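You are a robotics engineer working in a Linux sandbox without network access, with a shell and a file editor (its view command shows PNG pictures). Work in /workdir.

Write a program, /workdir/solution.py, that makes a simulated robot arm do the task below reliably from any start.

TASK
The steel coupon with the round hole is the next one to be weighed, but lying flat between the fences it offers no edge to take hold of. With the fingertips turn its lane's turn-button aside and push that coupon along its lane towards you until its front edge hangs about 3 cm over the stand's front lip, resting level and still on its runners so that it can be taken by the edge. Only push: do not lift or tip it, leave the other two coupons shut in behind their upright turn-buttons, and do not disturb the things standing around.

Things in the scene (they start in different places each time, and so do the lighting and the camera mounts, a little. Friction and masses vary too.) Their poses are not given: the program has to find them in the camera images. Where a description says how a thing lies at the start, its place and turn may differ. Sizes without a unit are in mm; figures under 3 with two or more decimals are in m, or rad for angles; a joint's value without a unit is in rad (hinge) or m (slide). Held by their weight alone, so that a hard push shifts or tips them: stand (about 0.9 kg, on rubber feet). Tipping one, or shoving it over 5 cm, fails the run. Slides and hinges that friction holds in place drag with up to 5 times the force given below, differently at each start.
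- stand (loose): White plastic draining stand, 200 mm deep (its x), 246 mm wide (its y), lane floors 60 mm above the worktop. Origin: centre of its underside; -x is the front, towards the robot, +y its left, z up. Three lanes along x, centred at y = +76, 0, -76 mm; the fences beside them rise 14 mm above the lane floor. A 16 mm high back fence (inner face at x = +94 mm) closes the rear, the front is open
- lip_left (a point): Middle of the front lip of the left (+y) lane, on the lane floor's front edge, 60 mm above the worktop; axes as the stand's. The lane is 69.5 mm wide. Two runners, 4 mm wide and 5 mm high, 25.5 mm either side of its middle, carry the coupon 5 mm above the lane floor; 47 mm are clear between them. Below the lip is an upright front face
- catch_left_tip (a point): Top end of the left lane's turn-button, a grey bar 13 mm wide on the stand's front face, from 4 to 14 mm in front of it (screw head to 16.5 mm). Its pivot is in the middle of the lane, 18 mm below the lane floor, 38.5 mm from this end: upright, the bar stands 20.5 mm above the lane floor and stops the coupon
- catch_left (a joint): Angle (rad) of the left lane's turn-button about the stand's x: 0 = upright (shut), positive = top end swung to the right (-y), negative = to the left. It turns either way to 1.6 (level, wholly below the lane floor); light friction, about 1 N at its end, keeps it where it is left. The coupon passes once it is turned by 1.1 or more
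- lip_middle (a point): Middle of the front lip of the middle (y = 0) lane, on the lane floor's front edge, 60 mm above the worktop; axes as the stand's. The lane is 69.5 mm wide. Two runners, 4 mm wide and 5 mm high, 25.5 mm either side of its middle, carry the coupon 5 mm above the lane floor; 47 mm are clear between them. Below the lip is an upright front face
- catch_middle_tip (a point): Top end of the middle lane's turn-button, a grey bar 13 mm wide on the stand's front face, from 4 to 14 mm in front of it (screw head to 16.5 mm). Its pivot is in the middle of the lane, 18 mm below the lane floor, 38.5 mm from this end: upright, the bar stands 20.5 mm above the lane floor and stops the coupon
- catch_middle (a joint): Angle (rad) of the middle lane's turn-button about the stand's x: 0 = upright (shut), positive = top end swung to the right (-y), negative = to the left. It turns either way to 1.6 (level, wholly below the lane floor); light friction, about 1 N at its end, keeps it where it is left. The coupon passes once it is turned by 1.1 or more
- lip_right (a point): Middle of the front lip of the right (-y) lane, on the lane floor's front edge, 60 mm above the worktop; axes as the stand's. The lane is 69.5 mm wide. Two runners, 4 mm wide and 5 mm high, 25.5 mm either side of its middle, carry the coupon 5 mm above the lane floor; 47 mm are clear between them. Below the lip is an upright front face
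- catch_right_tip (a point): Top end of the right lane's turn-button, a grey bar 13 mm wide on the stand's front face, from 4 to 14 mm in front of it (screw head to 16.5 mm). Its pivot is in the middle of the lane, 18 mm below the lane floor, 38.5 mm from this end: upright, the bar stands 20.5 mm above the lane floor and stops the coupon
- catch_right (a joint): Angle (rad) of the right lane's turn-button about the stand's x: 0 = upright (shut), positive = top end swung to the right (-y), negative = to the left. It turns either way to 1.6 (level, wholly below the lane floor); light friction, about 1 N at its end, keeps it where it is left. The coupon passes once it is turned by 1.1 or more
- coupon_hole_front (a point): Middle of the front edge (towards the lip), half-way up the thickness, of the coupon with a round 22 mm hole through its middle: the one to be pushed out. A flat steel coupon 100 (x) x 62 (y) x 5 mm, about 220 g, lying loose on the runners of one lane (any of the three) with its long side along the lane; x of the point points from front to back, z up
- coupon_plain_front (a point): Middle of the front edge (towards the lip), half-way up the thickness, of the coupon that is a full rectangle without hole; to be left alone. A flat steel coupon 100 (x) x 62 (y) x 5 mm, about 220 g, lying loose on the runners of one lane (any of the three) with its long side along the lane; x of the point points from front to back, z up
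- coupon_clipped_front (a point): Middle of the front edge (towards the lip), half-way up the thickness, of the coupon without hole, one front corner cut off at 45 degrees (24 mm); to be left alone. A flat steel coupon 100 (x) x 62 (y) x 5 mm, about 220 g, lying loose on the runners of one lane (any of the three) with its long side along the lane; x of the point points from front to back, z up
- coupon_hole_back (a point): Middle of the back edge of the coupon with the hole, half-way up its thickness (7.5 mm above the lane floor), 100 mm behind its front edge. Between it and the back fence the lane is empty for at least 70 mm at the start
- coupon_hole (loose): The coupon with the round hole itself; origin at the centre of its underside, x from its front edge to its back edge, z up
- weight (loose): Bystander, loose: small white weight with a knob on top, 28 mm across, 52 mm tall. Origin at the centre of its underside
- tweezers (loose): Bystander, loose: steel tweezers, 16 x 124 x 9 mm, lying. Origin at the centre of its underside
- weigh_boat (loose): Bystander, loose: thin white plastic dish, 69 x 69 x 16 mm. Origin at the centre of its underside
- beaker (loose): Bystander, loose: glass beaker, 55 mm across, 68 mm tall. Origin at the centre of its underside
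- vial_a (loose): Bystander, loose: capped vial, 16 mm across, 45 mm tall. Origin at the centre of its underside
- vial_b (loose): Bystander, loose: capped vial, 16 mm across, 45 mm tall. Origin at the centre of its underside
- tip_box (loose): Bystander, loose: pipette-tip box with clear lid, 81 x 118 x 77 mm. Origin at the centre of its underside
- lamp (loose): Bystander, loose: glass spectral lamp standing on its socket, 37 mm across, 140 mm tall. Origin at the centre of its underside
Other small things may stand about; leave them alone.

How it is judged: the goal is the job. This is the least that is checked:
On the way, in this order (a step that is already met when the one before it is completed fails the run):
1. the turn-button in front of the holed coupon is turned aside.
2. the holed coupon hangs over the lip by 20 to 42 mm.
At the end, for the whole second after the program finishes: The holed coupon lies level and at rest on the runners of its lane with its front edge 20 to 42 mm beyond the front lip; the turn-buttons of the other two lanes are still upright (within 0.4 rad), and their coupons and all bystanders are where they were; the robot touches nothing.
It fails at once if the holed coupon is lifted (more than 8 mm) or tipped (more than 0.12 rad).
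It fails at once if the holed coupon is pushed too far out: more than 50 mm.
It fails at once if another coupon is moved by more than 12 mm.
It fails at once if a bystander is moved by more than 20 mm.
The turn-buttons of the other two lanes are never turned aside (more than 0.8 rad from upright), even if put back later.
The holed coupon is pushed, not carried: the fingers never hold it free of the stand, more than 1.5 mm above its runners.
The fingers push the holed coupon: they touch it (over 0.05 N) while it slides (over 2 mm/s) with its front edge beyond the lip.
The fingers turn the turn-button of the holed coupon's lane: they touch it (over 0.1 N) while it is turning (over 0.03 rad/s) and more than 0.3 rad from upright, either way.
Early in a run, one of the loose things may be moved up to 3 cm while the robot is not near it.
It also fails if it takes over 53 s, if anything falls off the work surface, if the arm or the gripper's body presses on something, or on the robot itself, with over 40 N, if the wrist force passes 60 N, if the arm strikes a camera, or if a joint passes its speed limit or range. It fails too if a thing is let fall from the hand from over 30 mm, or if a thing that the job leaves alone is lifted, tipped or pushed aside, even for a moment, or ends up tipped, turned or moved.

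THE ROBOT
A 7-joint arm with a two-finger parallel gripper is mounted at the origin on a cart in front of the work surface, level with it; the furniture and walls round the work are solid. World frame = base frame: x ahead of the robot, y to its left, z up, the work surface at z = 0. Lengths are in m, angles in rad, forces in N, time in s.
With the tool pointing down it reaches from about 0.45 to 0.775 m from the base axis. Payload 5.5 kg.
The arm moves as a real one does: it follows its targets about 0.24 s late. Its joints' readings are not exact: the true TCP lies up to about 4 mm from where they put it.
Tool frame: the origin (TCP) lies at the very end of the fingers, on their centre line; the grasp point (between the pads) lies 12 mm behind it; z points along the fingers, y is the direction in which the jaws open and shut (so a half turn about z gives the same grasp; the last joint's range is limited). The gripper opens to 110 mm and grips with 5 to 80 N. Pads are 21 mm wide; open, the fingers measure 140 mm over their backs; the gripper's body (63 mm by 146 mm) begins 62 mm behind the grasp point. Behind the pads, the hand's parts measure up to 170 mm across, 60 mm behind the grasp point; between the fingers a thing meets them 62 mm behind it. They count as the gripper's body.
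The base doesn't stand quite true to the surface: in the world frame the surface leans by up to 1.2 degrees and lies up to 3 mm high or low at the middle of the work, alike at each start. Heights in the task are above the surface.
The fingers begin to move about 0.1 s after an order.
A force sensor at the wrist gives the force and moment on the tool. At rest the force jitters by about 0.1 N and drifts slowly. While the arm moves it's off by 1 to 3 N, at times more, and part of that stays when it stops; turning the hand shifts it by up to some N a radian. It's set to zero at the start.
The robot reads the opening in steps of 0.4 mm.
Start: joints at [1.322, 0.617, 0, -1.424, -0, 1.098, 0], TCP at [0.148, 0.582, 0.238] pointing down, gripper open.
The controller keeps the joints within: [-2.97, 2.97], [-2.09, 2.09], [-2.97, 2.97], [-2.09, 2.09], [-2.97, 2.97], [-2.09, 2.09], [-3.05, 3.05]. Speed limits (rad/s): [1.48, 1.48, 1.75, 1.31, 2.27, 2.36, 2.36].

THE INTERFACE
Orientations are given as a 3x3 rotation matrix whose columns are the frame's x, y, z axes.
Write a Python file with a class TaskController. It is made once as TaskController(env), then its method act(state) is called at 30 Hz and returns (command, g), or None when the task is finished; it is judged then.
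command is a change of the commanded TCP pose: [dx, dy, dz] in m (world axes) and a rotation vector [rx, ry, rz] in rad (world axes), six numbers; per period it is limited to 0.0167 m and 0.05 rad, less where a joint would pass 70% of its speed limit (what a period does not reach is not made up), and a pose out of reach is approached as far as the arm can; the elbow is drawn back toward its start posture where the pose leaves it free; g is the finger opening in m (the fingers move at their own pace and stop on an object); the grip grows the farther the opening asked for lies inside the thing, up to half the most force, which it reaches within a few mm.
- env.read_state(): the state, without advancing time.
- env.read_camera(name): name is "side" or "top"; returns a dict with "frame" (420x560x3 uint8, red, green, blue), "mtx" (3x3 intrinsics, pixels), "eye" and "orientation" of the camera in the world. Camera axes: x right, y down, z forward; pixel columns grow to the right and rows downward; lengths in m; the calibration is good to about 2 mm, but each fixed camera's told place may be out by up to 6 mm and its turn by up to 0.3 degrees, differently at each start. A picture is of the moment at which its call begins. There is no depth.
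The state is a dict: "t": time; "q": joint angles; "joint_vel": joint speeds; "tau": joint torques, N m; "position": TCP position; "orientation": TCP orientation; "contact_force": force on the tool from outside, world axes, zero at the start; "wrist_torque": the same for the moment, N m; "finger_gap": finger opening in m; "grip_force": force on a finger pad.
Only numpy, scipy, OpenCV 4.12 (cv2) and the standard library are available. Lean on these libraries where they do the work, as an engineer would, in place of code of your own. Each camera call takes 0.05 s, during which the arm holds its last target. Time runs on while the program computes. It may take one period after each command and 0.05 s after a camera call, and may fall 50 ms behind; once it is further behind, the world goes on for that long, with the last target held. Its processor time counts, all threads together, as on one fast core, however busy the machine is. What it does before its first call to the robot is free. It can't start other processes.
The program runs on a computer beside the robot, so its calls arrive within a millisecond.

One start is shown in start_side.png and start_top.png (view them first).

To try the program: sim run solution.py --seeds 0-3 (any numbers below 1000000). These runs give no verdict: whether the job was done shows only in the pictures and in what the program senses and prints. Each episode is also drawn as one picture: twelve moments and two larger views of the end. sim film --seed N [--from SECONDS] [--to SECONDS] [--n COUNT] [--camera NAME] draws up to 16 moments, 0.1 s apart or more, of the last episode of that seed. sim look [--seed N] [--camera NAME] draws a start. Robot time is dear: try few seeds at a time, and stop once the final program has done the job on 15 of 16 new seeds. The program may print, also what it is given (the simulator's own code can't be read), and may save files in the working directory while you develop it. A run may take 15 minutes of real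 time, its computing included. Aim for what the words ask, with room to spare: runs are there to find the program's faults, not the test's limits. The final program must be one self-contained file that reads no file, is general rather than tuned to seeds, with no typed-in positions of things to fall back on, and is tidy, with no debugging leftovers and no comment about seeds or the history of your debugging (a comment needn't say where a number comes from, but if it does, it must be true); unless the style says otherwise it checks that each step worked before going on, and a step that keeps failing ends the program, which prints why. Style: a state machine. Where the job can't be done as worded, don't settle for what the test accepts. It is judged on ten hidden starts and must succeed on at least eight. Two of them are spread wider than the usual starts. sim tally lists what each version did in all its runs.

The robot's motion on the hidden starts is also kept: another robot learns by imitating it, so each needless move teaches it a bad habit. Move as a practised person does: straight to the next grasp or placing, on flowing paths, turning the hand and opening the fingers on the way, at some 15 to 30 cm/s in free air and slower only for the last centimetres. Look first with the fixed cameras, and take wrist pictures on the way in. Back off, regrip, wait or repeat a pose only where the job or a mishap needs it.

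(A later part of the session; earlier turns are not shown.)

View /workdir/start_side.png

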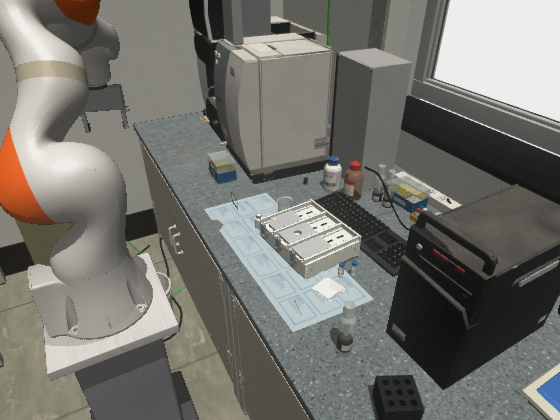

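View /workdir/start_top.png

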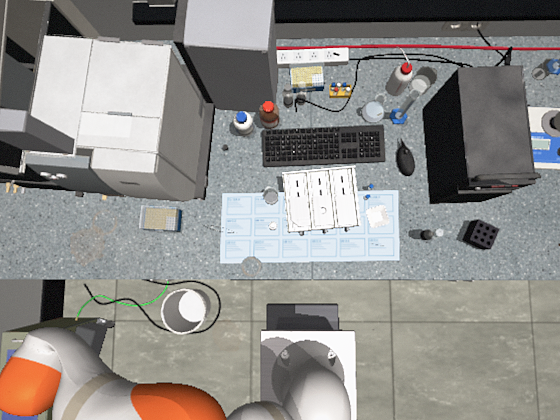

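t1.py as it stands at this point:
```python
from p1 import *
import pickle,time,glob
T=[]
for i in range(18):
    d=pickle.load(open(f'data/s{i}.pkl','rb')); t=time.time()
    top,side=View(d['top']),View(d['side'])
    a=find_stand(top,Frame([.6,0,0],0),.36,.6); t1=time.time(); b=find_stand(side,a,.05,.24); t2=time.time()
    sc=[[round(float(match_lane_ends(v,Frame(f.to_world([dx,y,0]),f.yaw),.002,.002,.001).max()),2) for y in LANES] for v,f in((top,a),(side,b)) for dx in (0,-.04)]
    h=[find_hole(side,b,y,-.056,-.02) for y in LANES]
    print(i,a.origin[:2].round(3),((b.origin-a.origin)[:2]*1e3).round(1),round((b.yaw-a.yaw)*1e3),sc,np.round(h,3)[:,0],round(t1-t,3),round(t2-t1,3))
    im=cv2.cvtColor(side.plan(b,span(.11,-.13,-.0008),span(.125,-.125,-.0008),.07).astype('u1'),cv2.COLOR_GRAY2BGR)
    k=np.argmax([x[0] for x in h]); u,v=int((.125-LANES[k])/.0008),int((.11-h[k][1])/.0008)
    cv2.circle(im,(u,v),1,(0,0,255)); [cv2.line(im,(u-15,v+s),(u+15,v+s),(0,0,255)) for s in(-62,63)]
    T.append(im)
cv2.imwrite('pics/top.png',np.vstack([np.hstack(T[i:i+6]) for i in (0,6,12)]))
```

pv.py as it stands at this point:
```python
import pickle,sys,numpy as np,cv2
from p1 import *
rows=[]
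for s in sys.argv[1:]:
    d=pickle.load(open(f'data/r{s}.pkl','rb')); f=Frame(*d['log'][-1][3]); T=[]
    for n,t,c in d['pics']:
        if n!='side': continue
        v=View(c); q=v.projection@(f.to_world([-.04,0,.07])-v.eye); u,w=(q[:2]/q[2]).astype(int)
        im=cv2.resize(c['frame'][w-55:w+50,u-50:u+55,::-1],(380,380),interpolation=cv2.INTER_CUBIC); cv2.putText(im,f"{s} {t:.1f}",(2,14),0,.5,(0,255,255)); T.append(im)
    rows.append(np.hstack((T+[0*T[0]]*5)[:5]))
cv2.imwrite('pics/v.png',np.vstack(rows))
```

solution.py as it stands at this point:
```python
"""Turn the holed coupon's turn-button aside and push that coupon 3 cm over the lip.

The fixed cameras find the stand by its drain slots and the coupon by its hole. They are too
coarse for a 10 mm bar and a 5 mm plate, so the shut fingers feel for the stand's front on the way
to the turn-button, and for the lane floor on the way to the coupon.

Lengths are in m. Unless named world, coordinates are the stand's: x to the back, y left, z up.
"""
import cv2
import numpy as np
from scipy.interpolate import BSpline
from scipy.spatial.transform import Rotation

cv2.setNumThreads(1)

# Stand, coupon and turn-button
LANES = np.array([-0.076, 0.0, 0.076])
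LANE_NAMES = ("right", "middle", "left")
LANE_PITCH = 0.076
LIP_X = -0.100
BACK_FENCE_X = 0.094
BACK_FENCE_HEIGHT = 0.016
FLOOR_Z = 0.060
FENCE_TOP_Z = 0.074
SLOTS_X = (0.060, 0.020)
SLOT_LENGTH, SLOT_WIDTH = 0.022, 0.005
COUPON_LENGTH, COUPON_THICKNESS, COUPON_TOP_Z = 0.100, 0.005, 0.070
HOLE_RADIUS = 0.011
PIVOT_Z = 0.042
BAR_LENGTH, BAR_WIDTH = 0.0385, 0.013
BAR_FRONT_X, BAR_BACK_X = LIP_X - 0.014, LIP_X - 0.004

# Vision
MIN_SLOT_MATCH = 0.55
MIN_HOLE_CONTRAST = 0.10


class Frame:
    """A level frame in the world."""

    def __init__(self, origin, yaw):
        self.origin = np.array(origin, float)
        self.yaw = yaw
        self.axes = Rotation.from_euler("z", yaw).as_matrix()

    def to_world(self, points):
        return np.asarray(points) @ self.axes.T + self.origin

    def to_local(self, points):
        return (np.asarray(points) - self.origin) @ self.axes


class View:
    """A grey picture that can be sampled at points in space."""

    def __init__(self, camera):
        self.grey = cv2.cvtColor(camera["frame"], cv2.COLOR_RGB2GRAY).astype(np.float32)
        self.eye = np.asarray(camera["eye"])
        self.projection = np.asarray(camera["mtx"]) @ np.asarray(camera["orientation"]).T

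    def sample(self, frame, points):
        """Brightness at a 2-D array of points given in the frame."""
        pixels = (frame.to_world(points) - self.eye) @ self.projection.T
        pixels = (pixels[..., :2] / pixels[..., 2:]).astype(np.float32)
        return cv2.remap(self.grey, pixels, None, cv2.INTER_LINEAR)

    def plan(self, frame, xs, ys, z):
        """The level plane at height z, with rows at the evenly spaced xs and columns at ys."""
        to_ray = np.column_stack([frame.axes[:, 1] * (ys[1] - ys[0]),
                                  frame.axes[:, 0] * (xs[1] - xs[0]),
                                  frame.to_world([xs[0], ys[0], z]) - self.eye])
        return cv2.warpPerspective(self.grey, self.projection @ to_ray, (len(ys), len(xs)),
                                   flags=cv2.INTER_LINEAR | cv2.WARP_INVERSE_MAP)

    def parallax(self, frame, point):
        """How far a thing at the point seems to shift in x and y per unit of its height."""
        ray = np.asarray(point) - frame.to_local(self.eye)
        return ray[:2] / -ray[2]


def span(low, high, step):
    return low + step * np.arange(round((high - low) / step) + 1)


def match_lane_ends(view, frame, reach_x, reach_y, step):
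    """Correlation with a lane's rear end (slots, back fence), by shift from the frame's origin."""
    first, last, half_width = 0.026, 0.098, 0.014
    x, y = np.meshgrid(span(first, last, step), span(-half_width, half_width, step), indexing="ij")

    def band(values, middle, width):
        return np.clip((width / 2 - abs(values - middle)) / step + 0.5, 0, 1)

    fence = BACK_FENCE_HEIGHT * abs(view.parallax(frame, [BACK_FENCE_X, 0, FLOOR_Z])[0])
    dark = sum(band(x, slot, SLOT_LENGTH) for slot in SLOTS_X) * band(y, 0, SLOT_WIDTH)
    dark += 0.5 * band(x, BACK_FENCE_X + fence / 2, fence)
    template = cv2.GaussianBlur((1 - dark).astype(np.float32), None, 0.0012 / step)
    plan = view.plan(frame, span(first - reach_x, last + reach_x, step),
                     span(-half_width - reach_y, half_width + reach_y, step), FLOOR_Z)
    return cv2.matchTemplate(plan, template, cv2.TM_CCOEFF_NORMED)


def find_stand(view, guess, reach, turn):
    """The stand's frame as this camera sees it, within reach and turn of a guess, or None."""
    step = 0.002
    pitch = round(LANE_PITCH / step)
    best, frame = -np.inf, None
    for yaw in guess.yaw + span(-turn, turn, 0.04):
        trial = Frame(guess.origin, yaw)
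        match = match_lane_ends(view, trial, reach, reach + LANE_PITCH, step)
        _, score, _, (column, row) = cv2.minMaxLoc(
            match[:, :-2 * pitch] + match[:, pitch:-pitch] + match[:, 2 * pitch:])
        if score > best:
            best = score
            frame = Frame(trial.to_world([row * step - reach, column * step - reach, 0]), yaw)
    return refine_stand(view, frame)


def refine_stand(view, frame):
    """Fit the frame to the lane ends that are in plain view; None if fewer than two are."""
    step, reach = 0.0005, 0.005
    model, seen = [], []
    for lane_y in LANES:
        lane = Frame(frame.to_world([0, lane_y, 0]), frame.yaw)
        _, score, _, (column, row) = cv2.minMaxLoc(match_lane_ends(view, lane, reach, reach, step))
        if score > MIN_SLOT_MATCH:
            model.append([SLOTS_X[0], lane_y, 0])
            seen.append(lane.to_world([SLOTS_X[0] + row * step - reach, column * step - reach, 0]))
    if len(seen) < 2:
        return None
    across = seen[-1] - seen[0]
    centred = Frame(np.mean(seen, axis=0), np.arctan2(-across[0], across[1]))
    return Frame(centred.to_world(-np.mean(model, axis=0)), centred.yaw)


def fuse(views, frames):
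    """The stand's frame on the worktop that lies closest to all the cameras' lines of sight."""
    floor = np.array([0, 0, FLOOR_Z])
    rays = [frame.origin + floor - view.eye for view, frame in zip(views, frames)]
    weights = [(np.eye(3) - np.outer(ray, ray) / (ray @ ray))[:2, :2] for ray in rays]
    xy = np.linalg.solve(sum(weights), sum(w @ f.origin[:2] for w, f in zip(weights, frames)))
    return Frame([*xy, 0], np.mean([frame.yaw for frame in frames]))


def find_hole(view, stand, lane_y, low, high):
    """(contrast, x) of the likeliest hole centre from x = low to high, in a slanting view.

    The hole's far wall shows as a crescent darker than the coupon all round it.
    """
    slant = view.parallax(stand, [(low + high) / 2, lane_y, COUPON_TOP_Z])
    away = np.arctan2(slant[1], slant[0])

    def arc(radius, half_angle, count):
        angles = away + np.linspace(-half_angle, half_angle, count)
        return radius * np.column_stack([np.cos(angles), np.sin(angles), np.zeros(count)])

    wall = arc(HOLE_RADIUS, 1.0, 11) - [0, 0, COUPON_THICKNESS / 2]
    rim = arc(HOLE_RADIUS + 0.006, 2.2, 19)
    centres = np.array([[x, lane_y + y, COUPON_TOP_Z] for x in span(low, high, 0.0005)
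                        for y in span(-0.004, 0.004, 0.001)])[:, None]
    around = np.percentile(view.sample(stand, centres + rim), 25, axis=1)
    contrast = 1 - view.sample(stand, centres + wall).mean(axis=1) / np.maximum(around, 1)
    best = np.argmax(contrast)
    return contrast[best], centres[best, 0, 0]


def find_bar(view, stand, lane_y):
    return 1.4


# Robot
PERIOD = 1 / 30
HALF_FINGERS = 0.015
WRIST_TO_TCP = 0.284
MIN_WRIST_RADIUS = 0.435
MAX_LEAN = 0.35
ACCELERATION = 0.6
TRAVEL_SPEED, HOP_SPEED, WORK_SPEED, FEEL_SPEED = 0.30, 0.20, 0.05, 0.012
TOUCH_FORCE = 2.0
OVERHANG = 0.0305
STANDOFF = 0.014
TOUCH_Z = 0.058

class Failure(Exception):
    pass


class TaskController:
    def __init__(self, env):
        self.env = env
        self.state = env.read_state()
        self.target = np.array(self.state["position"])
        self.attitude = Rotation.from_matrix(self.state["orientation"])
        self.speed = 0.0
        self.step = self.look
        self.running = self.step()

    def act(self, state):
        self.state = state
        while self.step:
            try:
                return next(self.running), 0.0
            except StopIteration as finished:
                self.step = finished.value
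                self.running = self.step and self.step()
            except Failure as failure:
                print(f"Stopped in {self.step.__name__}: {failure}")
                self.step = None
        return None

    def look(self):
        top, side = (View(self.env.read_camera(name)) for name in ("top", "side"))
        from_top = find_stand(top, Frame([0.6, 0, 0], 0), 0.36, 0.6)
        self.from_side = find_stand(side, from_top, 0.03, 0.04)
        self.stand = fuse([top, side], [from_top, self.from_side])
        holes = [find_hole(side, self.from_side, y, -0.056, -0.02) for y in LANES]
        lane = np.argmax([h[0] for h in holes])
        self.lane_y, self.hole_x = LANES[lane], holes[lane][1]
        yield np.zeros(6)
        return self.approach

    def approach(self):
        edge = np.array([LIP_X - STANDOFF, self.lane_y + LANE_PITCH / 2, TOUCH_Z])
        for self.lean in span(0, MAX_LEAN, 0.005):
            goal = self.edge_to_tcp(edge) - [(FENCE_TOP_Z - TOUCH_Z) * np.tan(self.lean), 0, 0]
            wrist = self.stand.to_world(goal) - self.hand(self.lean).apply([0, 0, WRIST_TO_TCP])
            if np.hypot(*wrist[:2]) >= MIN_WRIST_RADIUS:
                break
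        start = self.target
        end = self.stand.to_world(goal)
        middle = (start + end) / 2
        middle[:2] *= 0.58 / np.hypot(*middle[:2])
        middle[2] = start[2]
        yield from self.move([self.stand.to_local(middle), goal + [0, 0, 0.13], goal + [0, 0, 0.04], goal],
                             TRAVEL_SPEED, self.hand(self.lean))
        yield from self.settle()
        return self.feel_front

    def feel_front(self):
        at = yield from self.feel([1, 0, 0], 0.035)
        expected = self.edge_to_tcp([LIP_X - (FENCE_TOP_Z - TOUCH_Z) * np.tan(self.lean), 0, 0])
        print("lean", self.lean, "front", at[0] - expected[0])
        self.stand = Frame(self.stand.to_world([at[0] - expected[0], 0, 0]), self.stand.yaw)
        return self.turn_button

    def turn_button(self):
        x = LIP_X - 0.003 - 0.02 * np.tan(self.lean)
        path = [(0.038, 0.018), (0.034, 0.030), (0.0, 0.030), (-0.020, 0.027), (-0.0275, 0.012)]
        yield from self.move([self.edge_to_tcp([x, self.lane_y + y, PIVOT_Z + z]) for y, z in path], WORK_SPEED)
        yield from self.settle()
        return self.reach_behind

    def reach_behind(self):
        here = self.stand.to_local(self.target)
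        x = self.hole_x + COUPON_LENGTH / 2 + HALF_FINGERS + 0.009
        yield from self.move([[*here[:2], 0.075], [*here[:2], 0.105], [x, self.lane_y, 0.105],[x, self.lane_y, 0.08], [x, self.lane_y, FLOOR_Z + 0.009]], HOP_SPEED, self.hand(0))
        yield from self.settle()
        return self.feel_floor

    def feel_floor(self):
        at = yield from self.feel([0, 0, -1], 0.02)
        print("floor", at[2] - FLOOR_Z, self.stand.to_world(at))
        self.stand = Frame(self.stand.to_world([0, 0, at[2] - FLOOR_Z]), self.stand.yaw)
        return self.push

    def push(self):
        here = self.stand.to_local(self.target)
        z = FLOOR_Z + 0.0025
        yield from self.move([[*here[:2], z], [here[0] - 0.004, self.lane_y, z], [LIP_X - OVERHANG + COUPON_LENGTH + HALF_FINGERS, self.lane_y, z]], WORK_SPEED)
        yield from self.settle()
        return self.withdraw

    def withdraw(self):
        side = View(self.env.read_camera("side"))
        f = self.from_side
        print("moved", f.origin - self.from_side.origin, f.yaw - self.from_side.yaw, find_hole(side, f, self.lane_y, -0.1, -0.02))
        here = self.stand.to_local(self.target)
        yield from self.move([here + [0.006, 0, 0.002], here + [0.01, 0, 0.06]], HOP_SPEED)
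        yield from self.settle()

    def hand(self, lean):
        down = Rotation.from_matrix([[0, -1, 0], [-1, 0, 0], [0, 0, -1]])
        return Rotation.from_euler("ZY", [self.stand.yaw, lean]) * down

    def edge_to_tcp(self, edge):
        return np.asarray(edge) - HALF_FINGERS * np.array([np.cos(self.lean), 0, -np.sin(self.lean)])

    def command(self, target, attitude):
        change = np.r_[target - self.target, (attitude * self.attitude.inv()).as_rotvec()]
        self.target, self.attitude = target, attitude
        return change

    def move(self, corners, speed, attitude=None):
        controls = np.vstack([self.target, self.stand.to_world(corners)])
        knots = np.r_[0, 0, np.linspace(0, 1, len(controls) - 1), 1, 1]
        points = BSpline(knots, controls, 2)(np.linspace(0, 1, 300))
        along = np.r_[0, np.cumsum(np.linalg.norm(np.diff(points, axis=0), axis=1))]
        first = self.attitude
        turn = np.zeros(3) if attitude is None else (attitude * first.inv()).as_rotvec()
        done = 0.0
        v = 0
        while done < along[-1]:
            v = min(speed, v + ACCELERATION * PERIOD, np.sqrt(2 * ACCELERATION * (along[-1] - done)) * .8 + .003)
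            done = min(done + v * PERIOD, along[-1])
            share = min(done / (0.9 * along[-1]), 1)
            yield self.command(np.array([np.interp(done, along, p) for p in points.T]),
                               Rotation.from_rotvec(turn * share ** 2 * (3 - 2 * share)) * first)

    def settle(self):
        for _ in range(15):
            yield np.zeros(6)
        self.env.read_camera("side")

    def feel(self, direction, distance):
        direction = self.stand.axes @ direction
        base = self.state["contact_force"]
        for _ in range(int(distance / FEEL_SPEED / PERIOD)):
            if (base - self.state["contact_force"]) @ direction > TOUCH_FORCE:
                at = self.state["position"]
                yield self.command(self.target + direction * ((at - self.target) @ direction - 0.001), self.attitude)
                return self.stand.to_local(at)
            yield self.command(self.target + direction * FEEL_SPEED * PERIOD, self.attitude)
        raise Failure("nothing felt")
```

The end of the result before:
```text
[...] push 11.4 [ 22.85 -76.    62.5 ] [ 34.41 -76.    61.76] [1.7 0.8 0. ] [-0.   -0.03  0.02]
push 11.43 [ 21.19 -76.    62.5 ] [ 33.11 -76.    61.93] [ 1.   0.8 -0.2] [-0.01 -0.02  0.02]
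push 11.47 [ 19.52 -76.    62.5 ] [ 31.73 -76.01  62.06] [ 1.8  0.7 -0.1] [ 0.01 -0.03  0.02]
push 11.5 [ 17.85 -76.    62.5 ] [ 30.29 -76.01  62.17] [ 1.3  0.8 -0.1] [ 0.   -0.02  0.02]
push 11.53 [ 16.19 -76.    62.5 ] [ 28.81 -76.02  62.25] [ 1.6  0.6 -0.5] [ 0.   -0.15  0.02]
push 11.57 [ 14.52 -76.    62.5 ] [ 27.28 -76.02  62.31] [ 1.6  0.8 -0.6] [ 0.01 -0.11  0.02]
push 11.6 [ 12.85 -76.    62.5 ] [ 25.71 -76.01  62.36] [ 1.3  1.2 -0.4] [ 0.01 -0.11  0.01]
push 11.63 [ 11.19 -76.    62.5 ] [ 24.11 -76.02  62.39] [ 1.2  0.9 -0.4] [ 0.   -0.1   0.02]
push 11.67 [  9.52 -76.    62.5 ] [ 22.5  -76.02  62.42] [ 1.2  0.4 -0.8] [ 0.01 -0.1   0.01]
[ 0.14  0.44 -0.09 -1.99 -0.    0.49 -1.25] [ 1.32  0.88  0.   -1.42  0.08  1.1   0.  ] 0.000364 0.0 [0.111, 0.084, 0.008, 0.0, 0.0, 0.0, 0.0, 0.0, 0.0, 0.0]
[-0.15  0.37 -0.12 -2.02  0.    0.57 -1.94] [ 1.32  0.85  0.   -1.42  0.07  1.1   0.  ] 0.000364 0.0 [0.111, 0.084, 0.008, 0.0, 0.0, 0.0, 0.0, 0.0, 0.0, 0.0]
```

```bash
cd /workdir; python3 - <<'E'
s=open('p1.py').read()
s=s.replace('''to the turn-button, and for the lane floor on the way to the coupon.
''','''to the turn-button, and for the lane floor on the way to the coupon. The arm hides and shades its
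work, so the turn and the push are checked by the force on the fingertips.

States: look, approach, turn_button, reach_behind, push, withdraw; back_off after a mishap.
''')
s=s.replace('import cv2\n','from collections import Counter, deque\n\nimport cv2\n',1)
a=s.index('BAR_LENGTH'); b=s.index('class Frame')
s=s[:a]+'''
# Vision
WORKSPACE_MIDDLE, WORKSPACE_REACH, WORKSPACE_TURN = (0.6, 0.0, 0.0), 0.36, 0.72
MIN_SLOT_MATCH = 0.62
MIN_HOLE_CONTRAST = 0.10
HOLE_RANGE_X = (-0.056, 0.006)
RELOOK_DISTANCES = (0.30, 0.12)
NOTICED_SHIFT = 0.003

# Robot
PERIOD = 1 / 30
SHUT = 0.0
HALF_FINGERS = 0.015  # half the shut fingers' thickness, which lies along the lane
WRIST_TO_TCP, SENSOR_TO_TCP = 0.284, 0.18
MIN_WRIST_RADIUS = 0.435  # nearer the base, the elbow runs out of range
MAX_LEAN = 0.35
ACCELERATION = 0.6
TRAVEL_SPEED, HOP_SPEED, WORK_SPEED = 0.28, 0.20, 0.06
FRONT_FEEL_SPEED, FLOOR_FEEL_SPEED = 0.010, 0.006

# The job
OVERHANG = 0.030
FRONT_DOUBT, FLOOR_DOUBT = 0.010, 0.007  # feeling starts this far before the expected surface
FRONT_TOUCH_Z = 0.058
CLEAR_Z = 0.108
# Fingertip (y, z) from the button's pivot: up, across the bar's top end, and down after it.
SWEEP = ((0.038, 0.019), (0.035, 0.031), (0.0, 0.032), (-0.021, 0.028), (-0.028, 0.011))
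FRONT_TOUCH_FORCE, FLOOR_TOUCH_FORCE = 1.5, 3.0
MIN_BUTTON_DRAG, MAX_BUTTON_FORCE = 0.3, 16.0
MIN_COUPON_DRAG, MAX_COUPON_DRAG = 0.1, 4.0
MAX_TRIES = 3


class Failure(Exception):
    """The job cannot go on."""


'''+s[b:]
s=s.replace('''    return cv2.matchTemplate(plan, template''','''    lighting = cv2.morphologyEx(plan, cv2.MORPH_CLOSE, np.ones((round(0.016 / step) + 1,) * 2))
    return cv2.matchTemplate((plan + 10) / (lighting + 10), template''')
open('p1.py','w').write(s)
E
cat > p2.py <<'E'


def plan_path(controls, speed, last_leg_speed):
    """Round off a polyline: its points, their distances along it, and the speed to pass them at.

    With a last_leg_speed, the last leg is left straight and is taken at that speed.
    """
    curved = controls[:-1] if last_leg_speed else controls
    knots = np.r_[0, 0, np.linspace(0, 1, len(curved) - 1), 1, 1]
    spline, u = BSpline(knots, curved, 2), np.linspace(0, 1, 400)
    points, tangents = spline(u), spline(u, 1)
    radii = (np.linalg.norm(tangents, axis=1) ** 3
             / (np.linalg.norm(np.cross(tangents, spline(u, 2)), axis=1) + 1e-12))
    speeds = np.clip(np.sqrt(ACCELERATION * radii), 0.03, speed)
    speeds[-1] = last_leg_speed or 0.01
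    if last_leg_speed:
        points, speeds = np.vstack([points, controls[-1]]), np.r_[speeds, last_leg_speed]
    along = np.r_[0, np.cumsum(np.linalg.norm(np.diff(points, axis=0), axis=1))]
    braking = np.minimum.accumulate((speeds ** 2 + 2 * ACCELERATION * along)[::-1])[::-1]
    return points, along, np.sqrt(braking - 2 * ACCELERATION * along)


class TouchDetector:
    """Notices a sudden rise in a force whose zero drifts."""

    def __init__(self, threshold):
        self.threshold = threshold
        self.recent = deque(maxlen=9)

    def update(self, force):
        self.recent.append(force)
        return force - np.median(self.recent) > self.threshold


class TaskController:
    """State machine: each state yields a command per period and returns the next state."""

    def __init__(self, env):
        self.env = env
        self.robot = env.read_state()
        self.target = np.array(self.robot["position"])
        self.attitude = Rotation.from_matrix(self.robot["orientation"])
        self.speed = 0.0
        self.lean = 0.0
        self.stand = None  # where the stand is for the arm; corrected by each touch
        self.stand_seen = None  # where the side camera sees it
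        self.lane_y = None
        self.hole_x = None
        self.relooks = deque(RELOOK_DISTANCES)
        self.mishaps = Counter()
        self.state = self.look
        self.commands = self.state()

    def act(self, state):
        self.robot = state
        while self.state:
            try:
                return next(self.commands), SHUT
            except StopIteration as finished:
                self.state = finished.value
                self.commands = self.state() if self.state else None
            except Failure as failure:
                print(f"Gave up in {self.state.__name__}: {failure}")
                self.state = None
        return None

    # States

    def look(self):
        """Find the stand with both cameras, and the lane of the holed coupon."""
        top, side = (View(self.env.read_camera(name)) for name in ("top", "side"))
        from_top = find_stand(top, Frame(WORKSPACE_MIDDLE, 0), WORKSPACE_REACH, WORKSPACE_TURN)
        from_side = find_stand(side, from_top, 0.03, 0.04) if from_top else None
        if from_side:
            holes = [find_hole(side, from_side, y, *HOLE_RANGE_X) for y in LANES]
            _, runner_up, lane = np.argsort([contrast for contrast, _ in holes])
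            if holes[lane][0] > max(MIN_HOLE_CONTRAST, 1.5 * holes[runner_up][0]):
                self.stand, self.stand_seen = fuse([top, side], [from_top, from_side]), from_side
                self.lane_y, self.hole_x = LANES[lane], holes[lane][1]
                print(f"The holed coupon is in the {LANE_NAMES[lane]} lane.")
                return self.approach
        self.note_mishap("cannot tell which coupon has the hole" if from_side
                         else "cannot see the stand")
        yield self.hold()
        return self.look

    def approach(self):
        """Swing round to the stand and touch the front end of the fence left of the button."""
        self.lean = self.least_lean()
        touch = self.front_touch(self.lean)
        touch_world = self.stand.to_world(touch)
        height = min(0.12, self.stand.to_local(self.target)[2] - touch[2] - 0.01)
        corners = [touch + [-2.4 * FRONT_DOUBT, 0, height], touch + [-2 * FRONT_DOUBT, 0, 0],
                   touch + [-FRONT_DOUBT, 0, 0], touch + [2 * FRONT_DOUBT, 0, 0]]
        if np.linalg.norm(self.target - touch_world) > RELOOK_DISTANCES[0] + 0.1:
            corners.insert(0, self.stand.to_local(self.round_base(touch_world)))
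        detector = TouchDetector(FRONT_TOUCH_FORCE)
        for command in self.follow(corners, TRAVEL_SPEED, self.hand(self.lean), FRONT_FEEL_SPEED):
            yield command
            offset = self.tip() - touch
            if detector.update(-self.tip_force()[0]) and np.linalg.norm(offset) < 0.03:
                self.shift_stand([offset[0], 0, 0])
                yield self.recoil([-1, 0, 0])
                return self.turn_button
            if self.relooks and np.linalg.norm(offset) < self.relooks[0]:
                self.relooks.popleft()
                if self.look_again():
                    return self.approach
        self.note_mishap("did not feel the stand's front")
        return self.back_off

    def turn_button(self):
        """Wipe the button over to the right, just clear of the stand's front."""
        edge_x = LIP_X - 0.003 - (FENCE_TOP_Z - PIVOT_Z - SWEEP[-1][1]) * np.tan(self.lean)
        corners = [self.tcp_for_edge([edge_x, self.lane_y + y, PIVOT_Z + z], self.lean)
                   for y, z in SWEEP]
        free, drags = [], []
        for command in self.follow(corners, WORK_SPEED, arrive=0.002):
            yield command
            _, y, z = self.tip() - [0, self.lane_y, 0]
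            if 0.030 < y < 0.036:
                free.append(self.tip_force()[1])
            elif -0.015 < y < 0.010:
                drags.append(self.tip_force()[1])
            if free and np.linalg.norm(self.robot["contact_force"]) > MAX_BUTTON_FORCE:
                yield self.recoil([0, 0.6, 0.8])
                if z < corners[-1][2] + 0.008:  # the bar has reached its stop
                    break
                self.note_mishap("the turn-button jams")
                return self.back_off
        if not (free and drags) or np.percentile(drags, 75) - np.median(free) < MIN_BUTTON_DRAG:
            self.note_mishap("did not feel the turn-button")
            return self.back_off
        return self.reach_behind

    def reach_behind(self):
        """Hop over the coupon and touch the lane floor behind it."""
        self.look_again()
        x, y, _ = self.stand.to_local(self.target)
        behind = min(self.hole_x + COUPON_LENGTH / 2 + HALF_FINGERS + 0.010,
                     BACK_FENCE_X - HALF_FINGERS - 0.005)
        corners = [[x - 0.003, y, FENCE_TOP_Z], [x - 0.003, y, CLEAR_Z]]
        corners += [[behind, self.lane_y, z] for z in (
            CLEAR_Z, FENCE_TOP_Z + 0.004, FLOOR_Z + FLOOR_DOUBT, FLOOR_Z - 2 * FLOOR_DOUBT)]
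        detector = TouchDetector(FLOOR_TOUCH_FORCE)
        for command in self.follow(corners, HOP_SPEED, self.hand(0), FLOOR_FEEL_SPEED):
            yield command
            x, _, z = self.tip()
            if detector.update(self.robot["contact_force"][2]) and x > 0 and z < FENCE_TOP_Z:
                yield self.recoil([0, 0, 1])
                if z > FLOOR_Z + FLOOR_DOUBT + 0.001:
                    break
                self.shift_stand([0, 0, z - FLOOR_Z])
                return self.push
        self.note_mishap("did not find the lane floor behind the coupon")
        return self.back_off

    def push(self):
        """Slide the coupon out by its back edge, with the fingertips just off the floor."""
        start = self.stand.to_local(self.target)[0]
        flush = LIP_X + COUPON_LENGTH + HALF_FINGERS
        corners = [[x, self.lane_y, FLOOR_Z + 0.0025] for x in (start - 0.002, flush - OVERHANG)]
        free, drags, latest = [], [], deque([0.0], maxlen=2)
        for command in self.follow(corners, WORK_SPEED, arrive=0.0007):
            yield command
            x = self.tip()[0]
            latest.append(self.tip_force()[0])
            if start - 0.007 < x < start - 0.001:
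                free.append(latest[-1])
            elif flush - OVERHANG + 0.002 < x < flush - OVERHANG / 3:
                drags.append(latest[-1])
            if free and min(latest) - np.median(free) > MAX_COUPON_DRAG:
                yield self.recoil([1, 0, 0])
                self.note_mishap("the coupon is blocked")
                return self.back_off
        if not (free and drags) or np.median(drags) - np.median(free) < MIN_COUPON_DRAG:
            self.note_mishap("did not feel the coupon slide")
            return self.reach_behind
        print(f"By feel the coupon hangs {1000 * (flush - self.tip()[0]):.0f} mm over the lip.")
        return self.withdraw

    def withdraw(self):
        """Ease off the coupon's edge and rise out of the lane."""
        x, y, z = self.stand.to_local(self.target)
        yield from self.follow([[x + 0.008, y, z + 0.001], [x + 0.012, y, CLEAR_Z]], HOP_SPEED,
                               arrive=0.01)
        return None

    def back_off(self):
        """Rise clear of the stand, to look again and start over from the turn-button."""
        x, y, z = self.stand.to_local(self.target)
        x += 0.004 if x > LIP_X else -0.004
        yield from self.follow([[x, y, z + 0.002], [x, y, CLEAR_Z + 0.04]], HOP_SPEED, arrive=0.01)
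        self.look_again()
        return self.approach

    # Sensing

    def note_mishap(self, reason):
        self.mishaps[self.state.__name__] += 1
        if self.mishaps[self.state.__name__] >= MAX_TRIES:
            raise Failure(reason)
        print(f"Trying again: {reason}.")

    def tip(self):
        return self.stand.to_local(self.robot["position"])

    def tip_force(self):
        """Sideways force on the fingertips, from the wrist moment: it is steadier than the force."""
        fingers = np.asarray(self.robot["orientation"])[:, 2]
        return np.cross(self.robot["wrist_torque"], fingers) @ self.stand.axes / SENSOR_TO_TCP

    def shift_stand(self, offset):
        self.stand = Frame(self.stand.to_world(offset), self.stand.yaw)

    def look_again(self):
        """Follow the stand and the coupon as far as they can be seen; True if the stand moved."""
        side, before = View(self.env.read_camera("side")), self.stand_seen
        now = refine_stand(side, before) or find_stand(side, before, 0.034, 0.24)
        if now is None:
            return False
        slots = [[SLOTS_X[0], y, 0] for y in LANES]
        moved = np.abs(now.to_world(slots) - before.to_world(slots)).max() > NOTICED_SHIFT
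        if moved:
            print("The stand has moved.")
            self.stand = Frame(self.stand.origin + now.origin - before.origin,
                               self.stand.yaw + now.yaw - before.yaw)
            self.stand_seen = now
        contrast, hole_x = find_hole(side, self.stand_seen, self.lane_y, *HOLE_RANGE_X)
        if contrast > 1.5 * MIN_HOLE_CONTRAST:
            self.hole_x = hole_x
        return moved

    # Hand poses

    def hand(self, lean):
        """Fingers down, jaws along the lane, and the wrist leaning out over the stand."""
        down = Rotation.from_matrix([[0, -1, 0], [-1, 0, 0], [0, 0, -1]])
        return Rotation.from_euler("ZY", [self.stand.yaw, lean]) * down

    @staticmethod
    def tcp_for_edge(edge, lean):
        """The TCP that puts the fingertips' far edge at a point."""
        return np.asarray(edge) - HALF_FINGERS * np.array([np.cos(lean), 0, -np.sin(lean)])

    def front_touch(self, lean):
        """The TCP at which the fingers meet the front end of the lane's left fence."""
        return self.tcp_for_edge([LIP_X - (FENCE_TOP_Z - FRONT_TOUCH_Z) * np.tan(lean),
                                  self.lane_y + LANE_PITCH / 2, FRONT_TOUCH_Z], lean)

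    def least_lean(self):
        """The lean that keeps the wrist far enough from the base while in front of the stand."""
        for lean in span(0, MAX_LEAN, 0.01):
            tips = self.front_touch(lean) + [[-2 * FRONT_DOUBT, 0, 0], [-0.015, -LANE_PITCH, 0]]
            wrists = self.stand.to_world(tips) - self.hand(lean).apply([0, 0, WRIST_TO_TCP])
            if np.linalg.norm(wrists[:, :2], axis=1).min() >= MIN_WRIST_RADIUS:
                return lean
        return MAX_LEAN

    def round_base(self, goal_world):
        """A world corner half-way to the goal that bends the path round the robot's base."""
        middle = (self.target + goal_world)[:2] / 2
        radius = max(np.linalg.norm(self.target[:2]), np.linalg.norm(goal_world[:2]))
        return np.r_[0.92 * radius * middle / np.linalg.norm(middle), self.target[2]]

    # Motion

    def command(self, target, attitude):
        change = np.r_[target - self.target, (attitude * self.attitude.inv()).as_rotvec()]
        self.target, self.attitude = target, attitude
        return change

    def hold(self):
        self.speed = 0.0
        return np.zeros(6)

    def recoil(self, direction):
        """Stop at a contact by drawing the target, which runs ahead, back behind the fingers."""
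        self.speed = 0.0
        away = self.stand.axes @ direction
        lead = (self.robot["position"] - self.target) @ away
        return self.command(self.target + away * min(lead + 0.003, 0.010), self.attitude)

    def follow(self, corners, speed, attitude=None, last_leg_speed=None, arrive=0.002):
        """Commands along a rounded path, turning the hand on the way, until the arm arrives."""
        points, along, speeds = plan_path(np.vstack([self.target, self.stand.to_world(corners)]),
                                          speed, last_leg_speed)
        first = self.attitude
        turn = np.zeros(3) if attitude is None else (attitude * first.inv()).as_rotvec()
        done = 0.0
        while done < along[-1]:
            for _ in range(4):
                self.speed = min(self.speed + ACCELERATION * PERIOD / 4,
                                 np.interp(done, along, speeds))
                done += self.speed * PERIOD / 4
            share = min(done / (0.85 * along[-1]), 1)
            yield self.command(np.array([np.interp(done, along, axis) for axis in points.T]),
                               Rotation.from_rotvec(turn * share ** 2 * (3 - 2 * share)) * first)
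        deadline = self.robot["t"] + 1.5
        while np.linalg.norm(self.robot["position"] - self.target) > arrive:
            if self.robot["t"] > deadline:
                raise Failure("the arm does not reach its target")
            yield self.hold()
E
cat p1.py p2.py > solution.py
sed -i 's/-.056,-.02/*HOLE_RANGE_X/; s/,.36,.6)/,.36,.72)/' t1.py; python3 t1.py
cat > t2.py <<'E'
from solution import *
import pickle,sys,time
for s in sys.argv[1:]:
    d=pickle.load(open(f'data/r{s}.pkl','rb')); f=Frame(*d['log'][0][3]); b=None
    for n,t,c in d['pics']:
        if n!='side': continue
        v=View(c); b=b or find_stand(v,f,.03,.04); t0=time.time(); g=refine_stand(v,b) or find_stand(v,b,.034,.24);h=find_hole(v,b,d['lane'],*HOLE_RANGE_X);t0=time.time()-t0
        sl=[[.06,y,0] for y in LANES]
        print(s,round(t,1),[round(float(match_lane_ends(v,Frame(b.to_world([0,y,0]),b.yaw),.002,.002,.001).max()),2) for y in LANES],g and (abs(g.to_world(sl)-b.to_world(sl)).max()*1e3).round(1),np.round(h,3),round(t0,3))
E
python3 t2.py 0 1
```

```text
0 [0.547 0.015] [-8.9 -3.6] 0 [[0.95, 0.95, 0.95], [0.73, 0.62, 0.53], [0.91, 0.89, 0.87], [0.67, 0.52, 0.44]] [ 0.007 -0.007  0.389] 0.17 0.009
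1 [0.53  0.027] [  5.1 -15.2] -3 [[0.95, 0.95, 0.96], [0.6, 0.55, 0.67], [0.9, 0.89, 0.87], [0.41, 0.36, 0.44]] [0.352 0.007 0.016] 0.157 0.008
2 [0.567 0.045] [0.4 7.7] 3 [[0.95, 0.95, 0.94], [0.75, 0.53, 0.7], [0.89, 0.89, 0.87], [0.66, 0.44, 0.56]] [0.025 0.004 0.381] 0.139 0.007
3 [ 0.595 -0.126] [-0.6 -0.8] -3 [[0.95, 0.94, 0.91], [0.61, 0.74, 0.75], [0.91, 0.9, 0.91], [0.42, 0.65, 0.64]] [0.052 0.005 0.431] 0.144 0.008
4 [0.574 0.054] [ 3.5 -5.5] -3 [[0.94, 0.97, 0.95], [0.75, 0.41, 0.37], [0.9, 0.88, 0.83], [0.65, 0.26, 0.22]] [0.001 0.003 0.381] 0.148 0.008
5 [0.546 0.051] [2.4 5. ] 3 [[0.94, 0.95, 0.95], [0.39, 0.57, 0.67], [0.89, 0.91, 0.86], [0.24, 0.42, 0.5]] [0.451 0.005 0.011] 0.159 0.008
6 [ 0.576 -0.057] [6.3 6.6] -7 [[0.96, 0.95, 0.96], [0.71, 0.52, 0.35], [0.9, 0.9, 0.87], [0.68, 0.42, 0.22]] [0.009 0.393 0.007] 0.175 0.008
7 [0.583 0.049] [-5.2  2.3] -7 [[0.95, 0.96, 0.95], [0.6, 0.73, 0.4], [0.91, 0.9, 0.86], [0.5, 0.65, 0.31]] [-0.     0.005  0.433] 0.161 0.008
8 [0.564 0.107] [ 0.4 -9.3] 3 [[0.95, 0.96, 0.96], [0.41, 0.51, 0.47], [0.9, 0.89, 0.85], [0.38, 0.45, 0.36]] [0.4   0.008 0.008] 0.163 0.008
9 [0.542 0.012] [-12.2  -0.5] 3 [[0.94, 0.92, 0.93], [0.74, 0.74, 0.54], [0.87, 0.85, 0.87], [0.68, 0.67, 0.39]] [ 0.001 -0.001  0.409] 0.174 0.008
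10 [ 0.597 -0.044] [0.8 5.6] 0 [[0.93, 0.94, 0.93], [0.4, 0.39, 0.74], [0.86, 0.82, 0.87], [0.21, 0.15, 0.56]] [ 0.221 -0.005 -0.002] 0.167 0.007
11 [ 0.549 -0.103] [12.8  5.7] 0 [[0.92, 0.91, 0.92], [0.52, 0.39, 0.74], [0.84, 0.8, 0.82], [0.45, 0.3, 0.65]] [0.356 0.019 0.022] 0.171 0.008
12 [0.56  0.101] [-6.8 -1.6] 0 [[0.97, 0.96, 0.96], [0.76, 0.43, 0.69], [0.89, 0.89, 0.85], [0.67, 0.36, 0.57]] [ 0.049 -0.     0.416] 0.164 0.008
13 [ 0.57  -0.086] [-6.  -3.1] 0 [[0.97, 0.95, 0.94], [0.63, 0.75, 0.69], [0.91, 0.9, 0.87], [0.51, 0.64, 0.54]] [0.006 0.001 0.436] 0.162 0.008
14 [ 0.519 -0.18 ] [ -2.5 -11.2] -3 [[0.92, 0.92, 0.93], [0.77, 0.74, 0.58], [0.93, 0.92, 0.91], [0.66, 0.67, 0.44]] [0.003 0.012 0.294] 0.177 0.008
15 [0.577 0.058] [-2.2 -6.7] -7 [[0.96, 0.97, 0.96], [0.64, 0.57, 0.5], [0.91, 0.9, 0.89], [0.45, 0.4, 0.35]] [0.003 0.384 0.001] 0.168 0.008
16 [ 0.549 -0.071] [5.2 0.6] 3 [[0.95, 0.96, 0.96], [0.73, 0.77, 0.6], [0.92, 0.92, 0.9], [0.65, 0.68, 0.46]] [0.001 0.009 0.472] 0.176 0.008
17 [ 0.553 -0.109] [  0.1 -10.3] 0 [[0.95, 0.94, 0.93], [0.72, 0.4, 0.45], [0.91, 0.91, 0.89], [0.64, 0.35, 0.34]] [0.354 0.001 0.007] 0.173 0.008
0 0.1 [0.91, 0.89, 0.87] 0.0 [ 0.39  -0.034] 0.007
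0 3.5 [0.91, 0.89, 0.87] 0.0 [ 0.377 -0.034] 0.007
0 7.3 [0.91, 0.9, 0.88] 0.2 [ 0.392 -0.033] 0.007
0 9.4 [0.86, 0.77, 0.56] 1.9 [ 0.054 -0.036] 0.006
0 12.0 [0.88, 0.9, 0.87] 0.3 [ 0.184 -0.008] 0.006
0 12.1 [0.88, 0.9, 0.86] 0.2 [ 0.16 -0.01] 0.006
0 13.2 [0.87, 0.89, 0.8] 0.5 [-0.009 -0.008] 0.006
0 13.3 [0.86, 0.89, 0.79] 0.3 [-0.008 -0.044] 0.006
1 0.1 [0.91, 0.89, 0.87] 0.4 [ 0.35  -0.036] 0.006
1 4.1 [0.91, 0.9, 0.79] 1.2 [ 0.348 -0.036] 0.007
1 8.1 [0.91, 0.48, 0.09] None [ 0.096 -0.036] 0.013
1 10.1 [0.59, 0.27, 0.47] None [-0.    -0.016] 0.014
1 12.8 [0.91, 0.17, 0.14] None [ 0.18  -0.001] 0.014
1 12.8 [0.91, 0.19, 0.13] None [ 0.199 -0.004] 0.014
1 14.0 [0.85, 0.38, 0.25] None [ 0.009 -0.048] 0.013
1 14.1 [0.85, 0.38, 0.25] None [ 0.01  -0.019] 0.014
```

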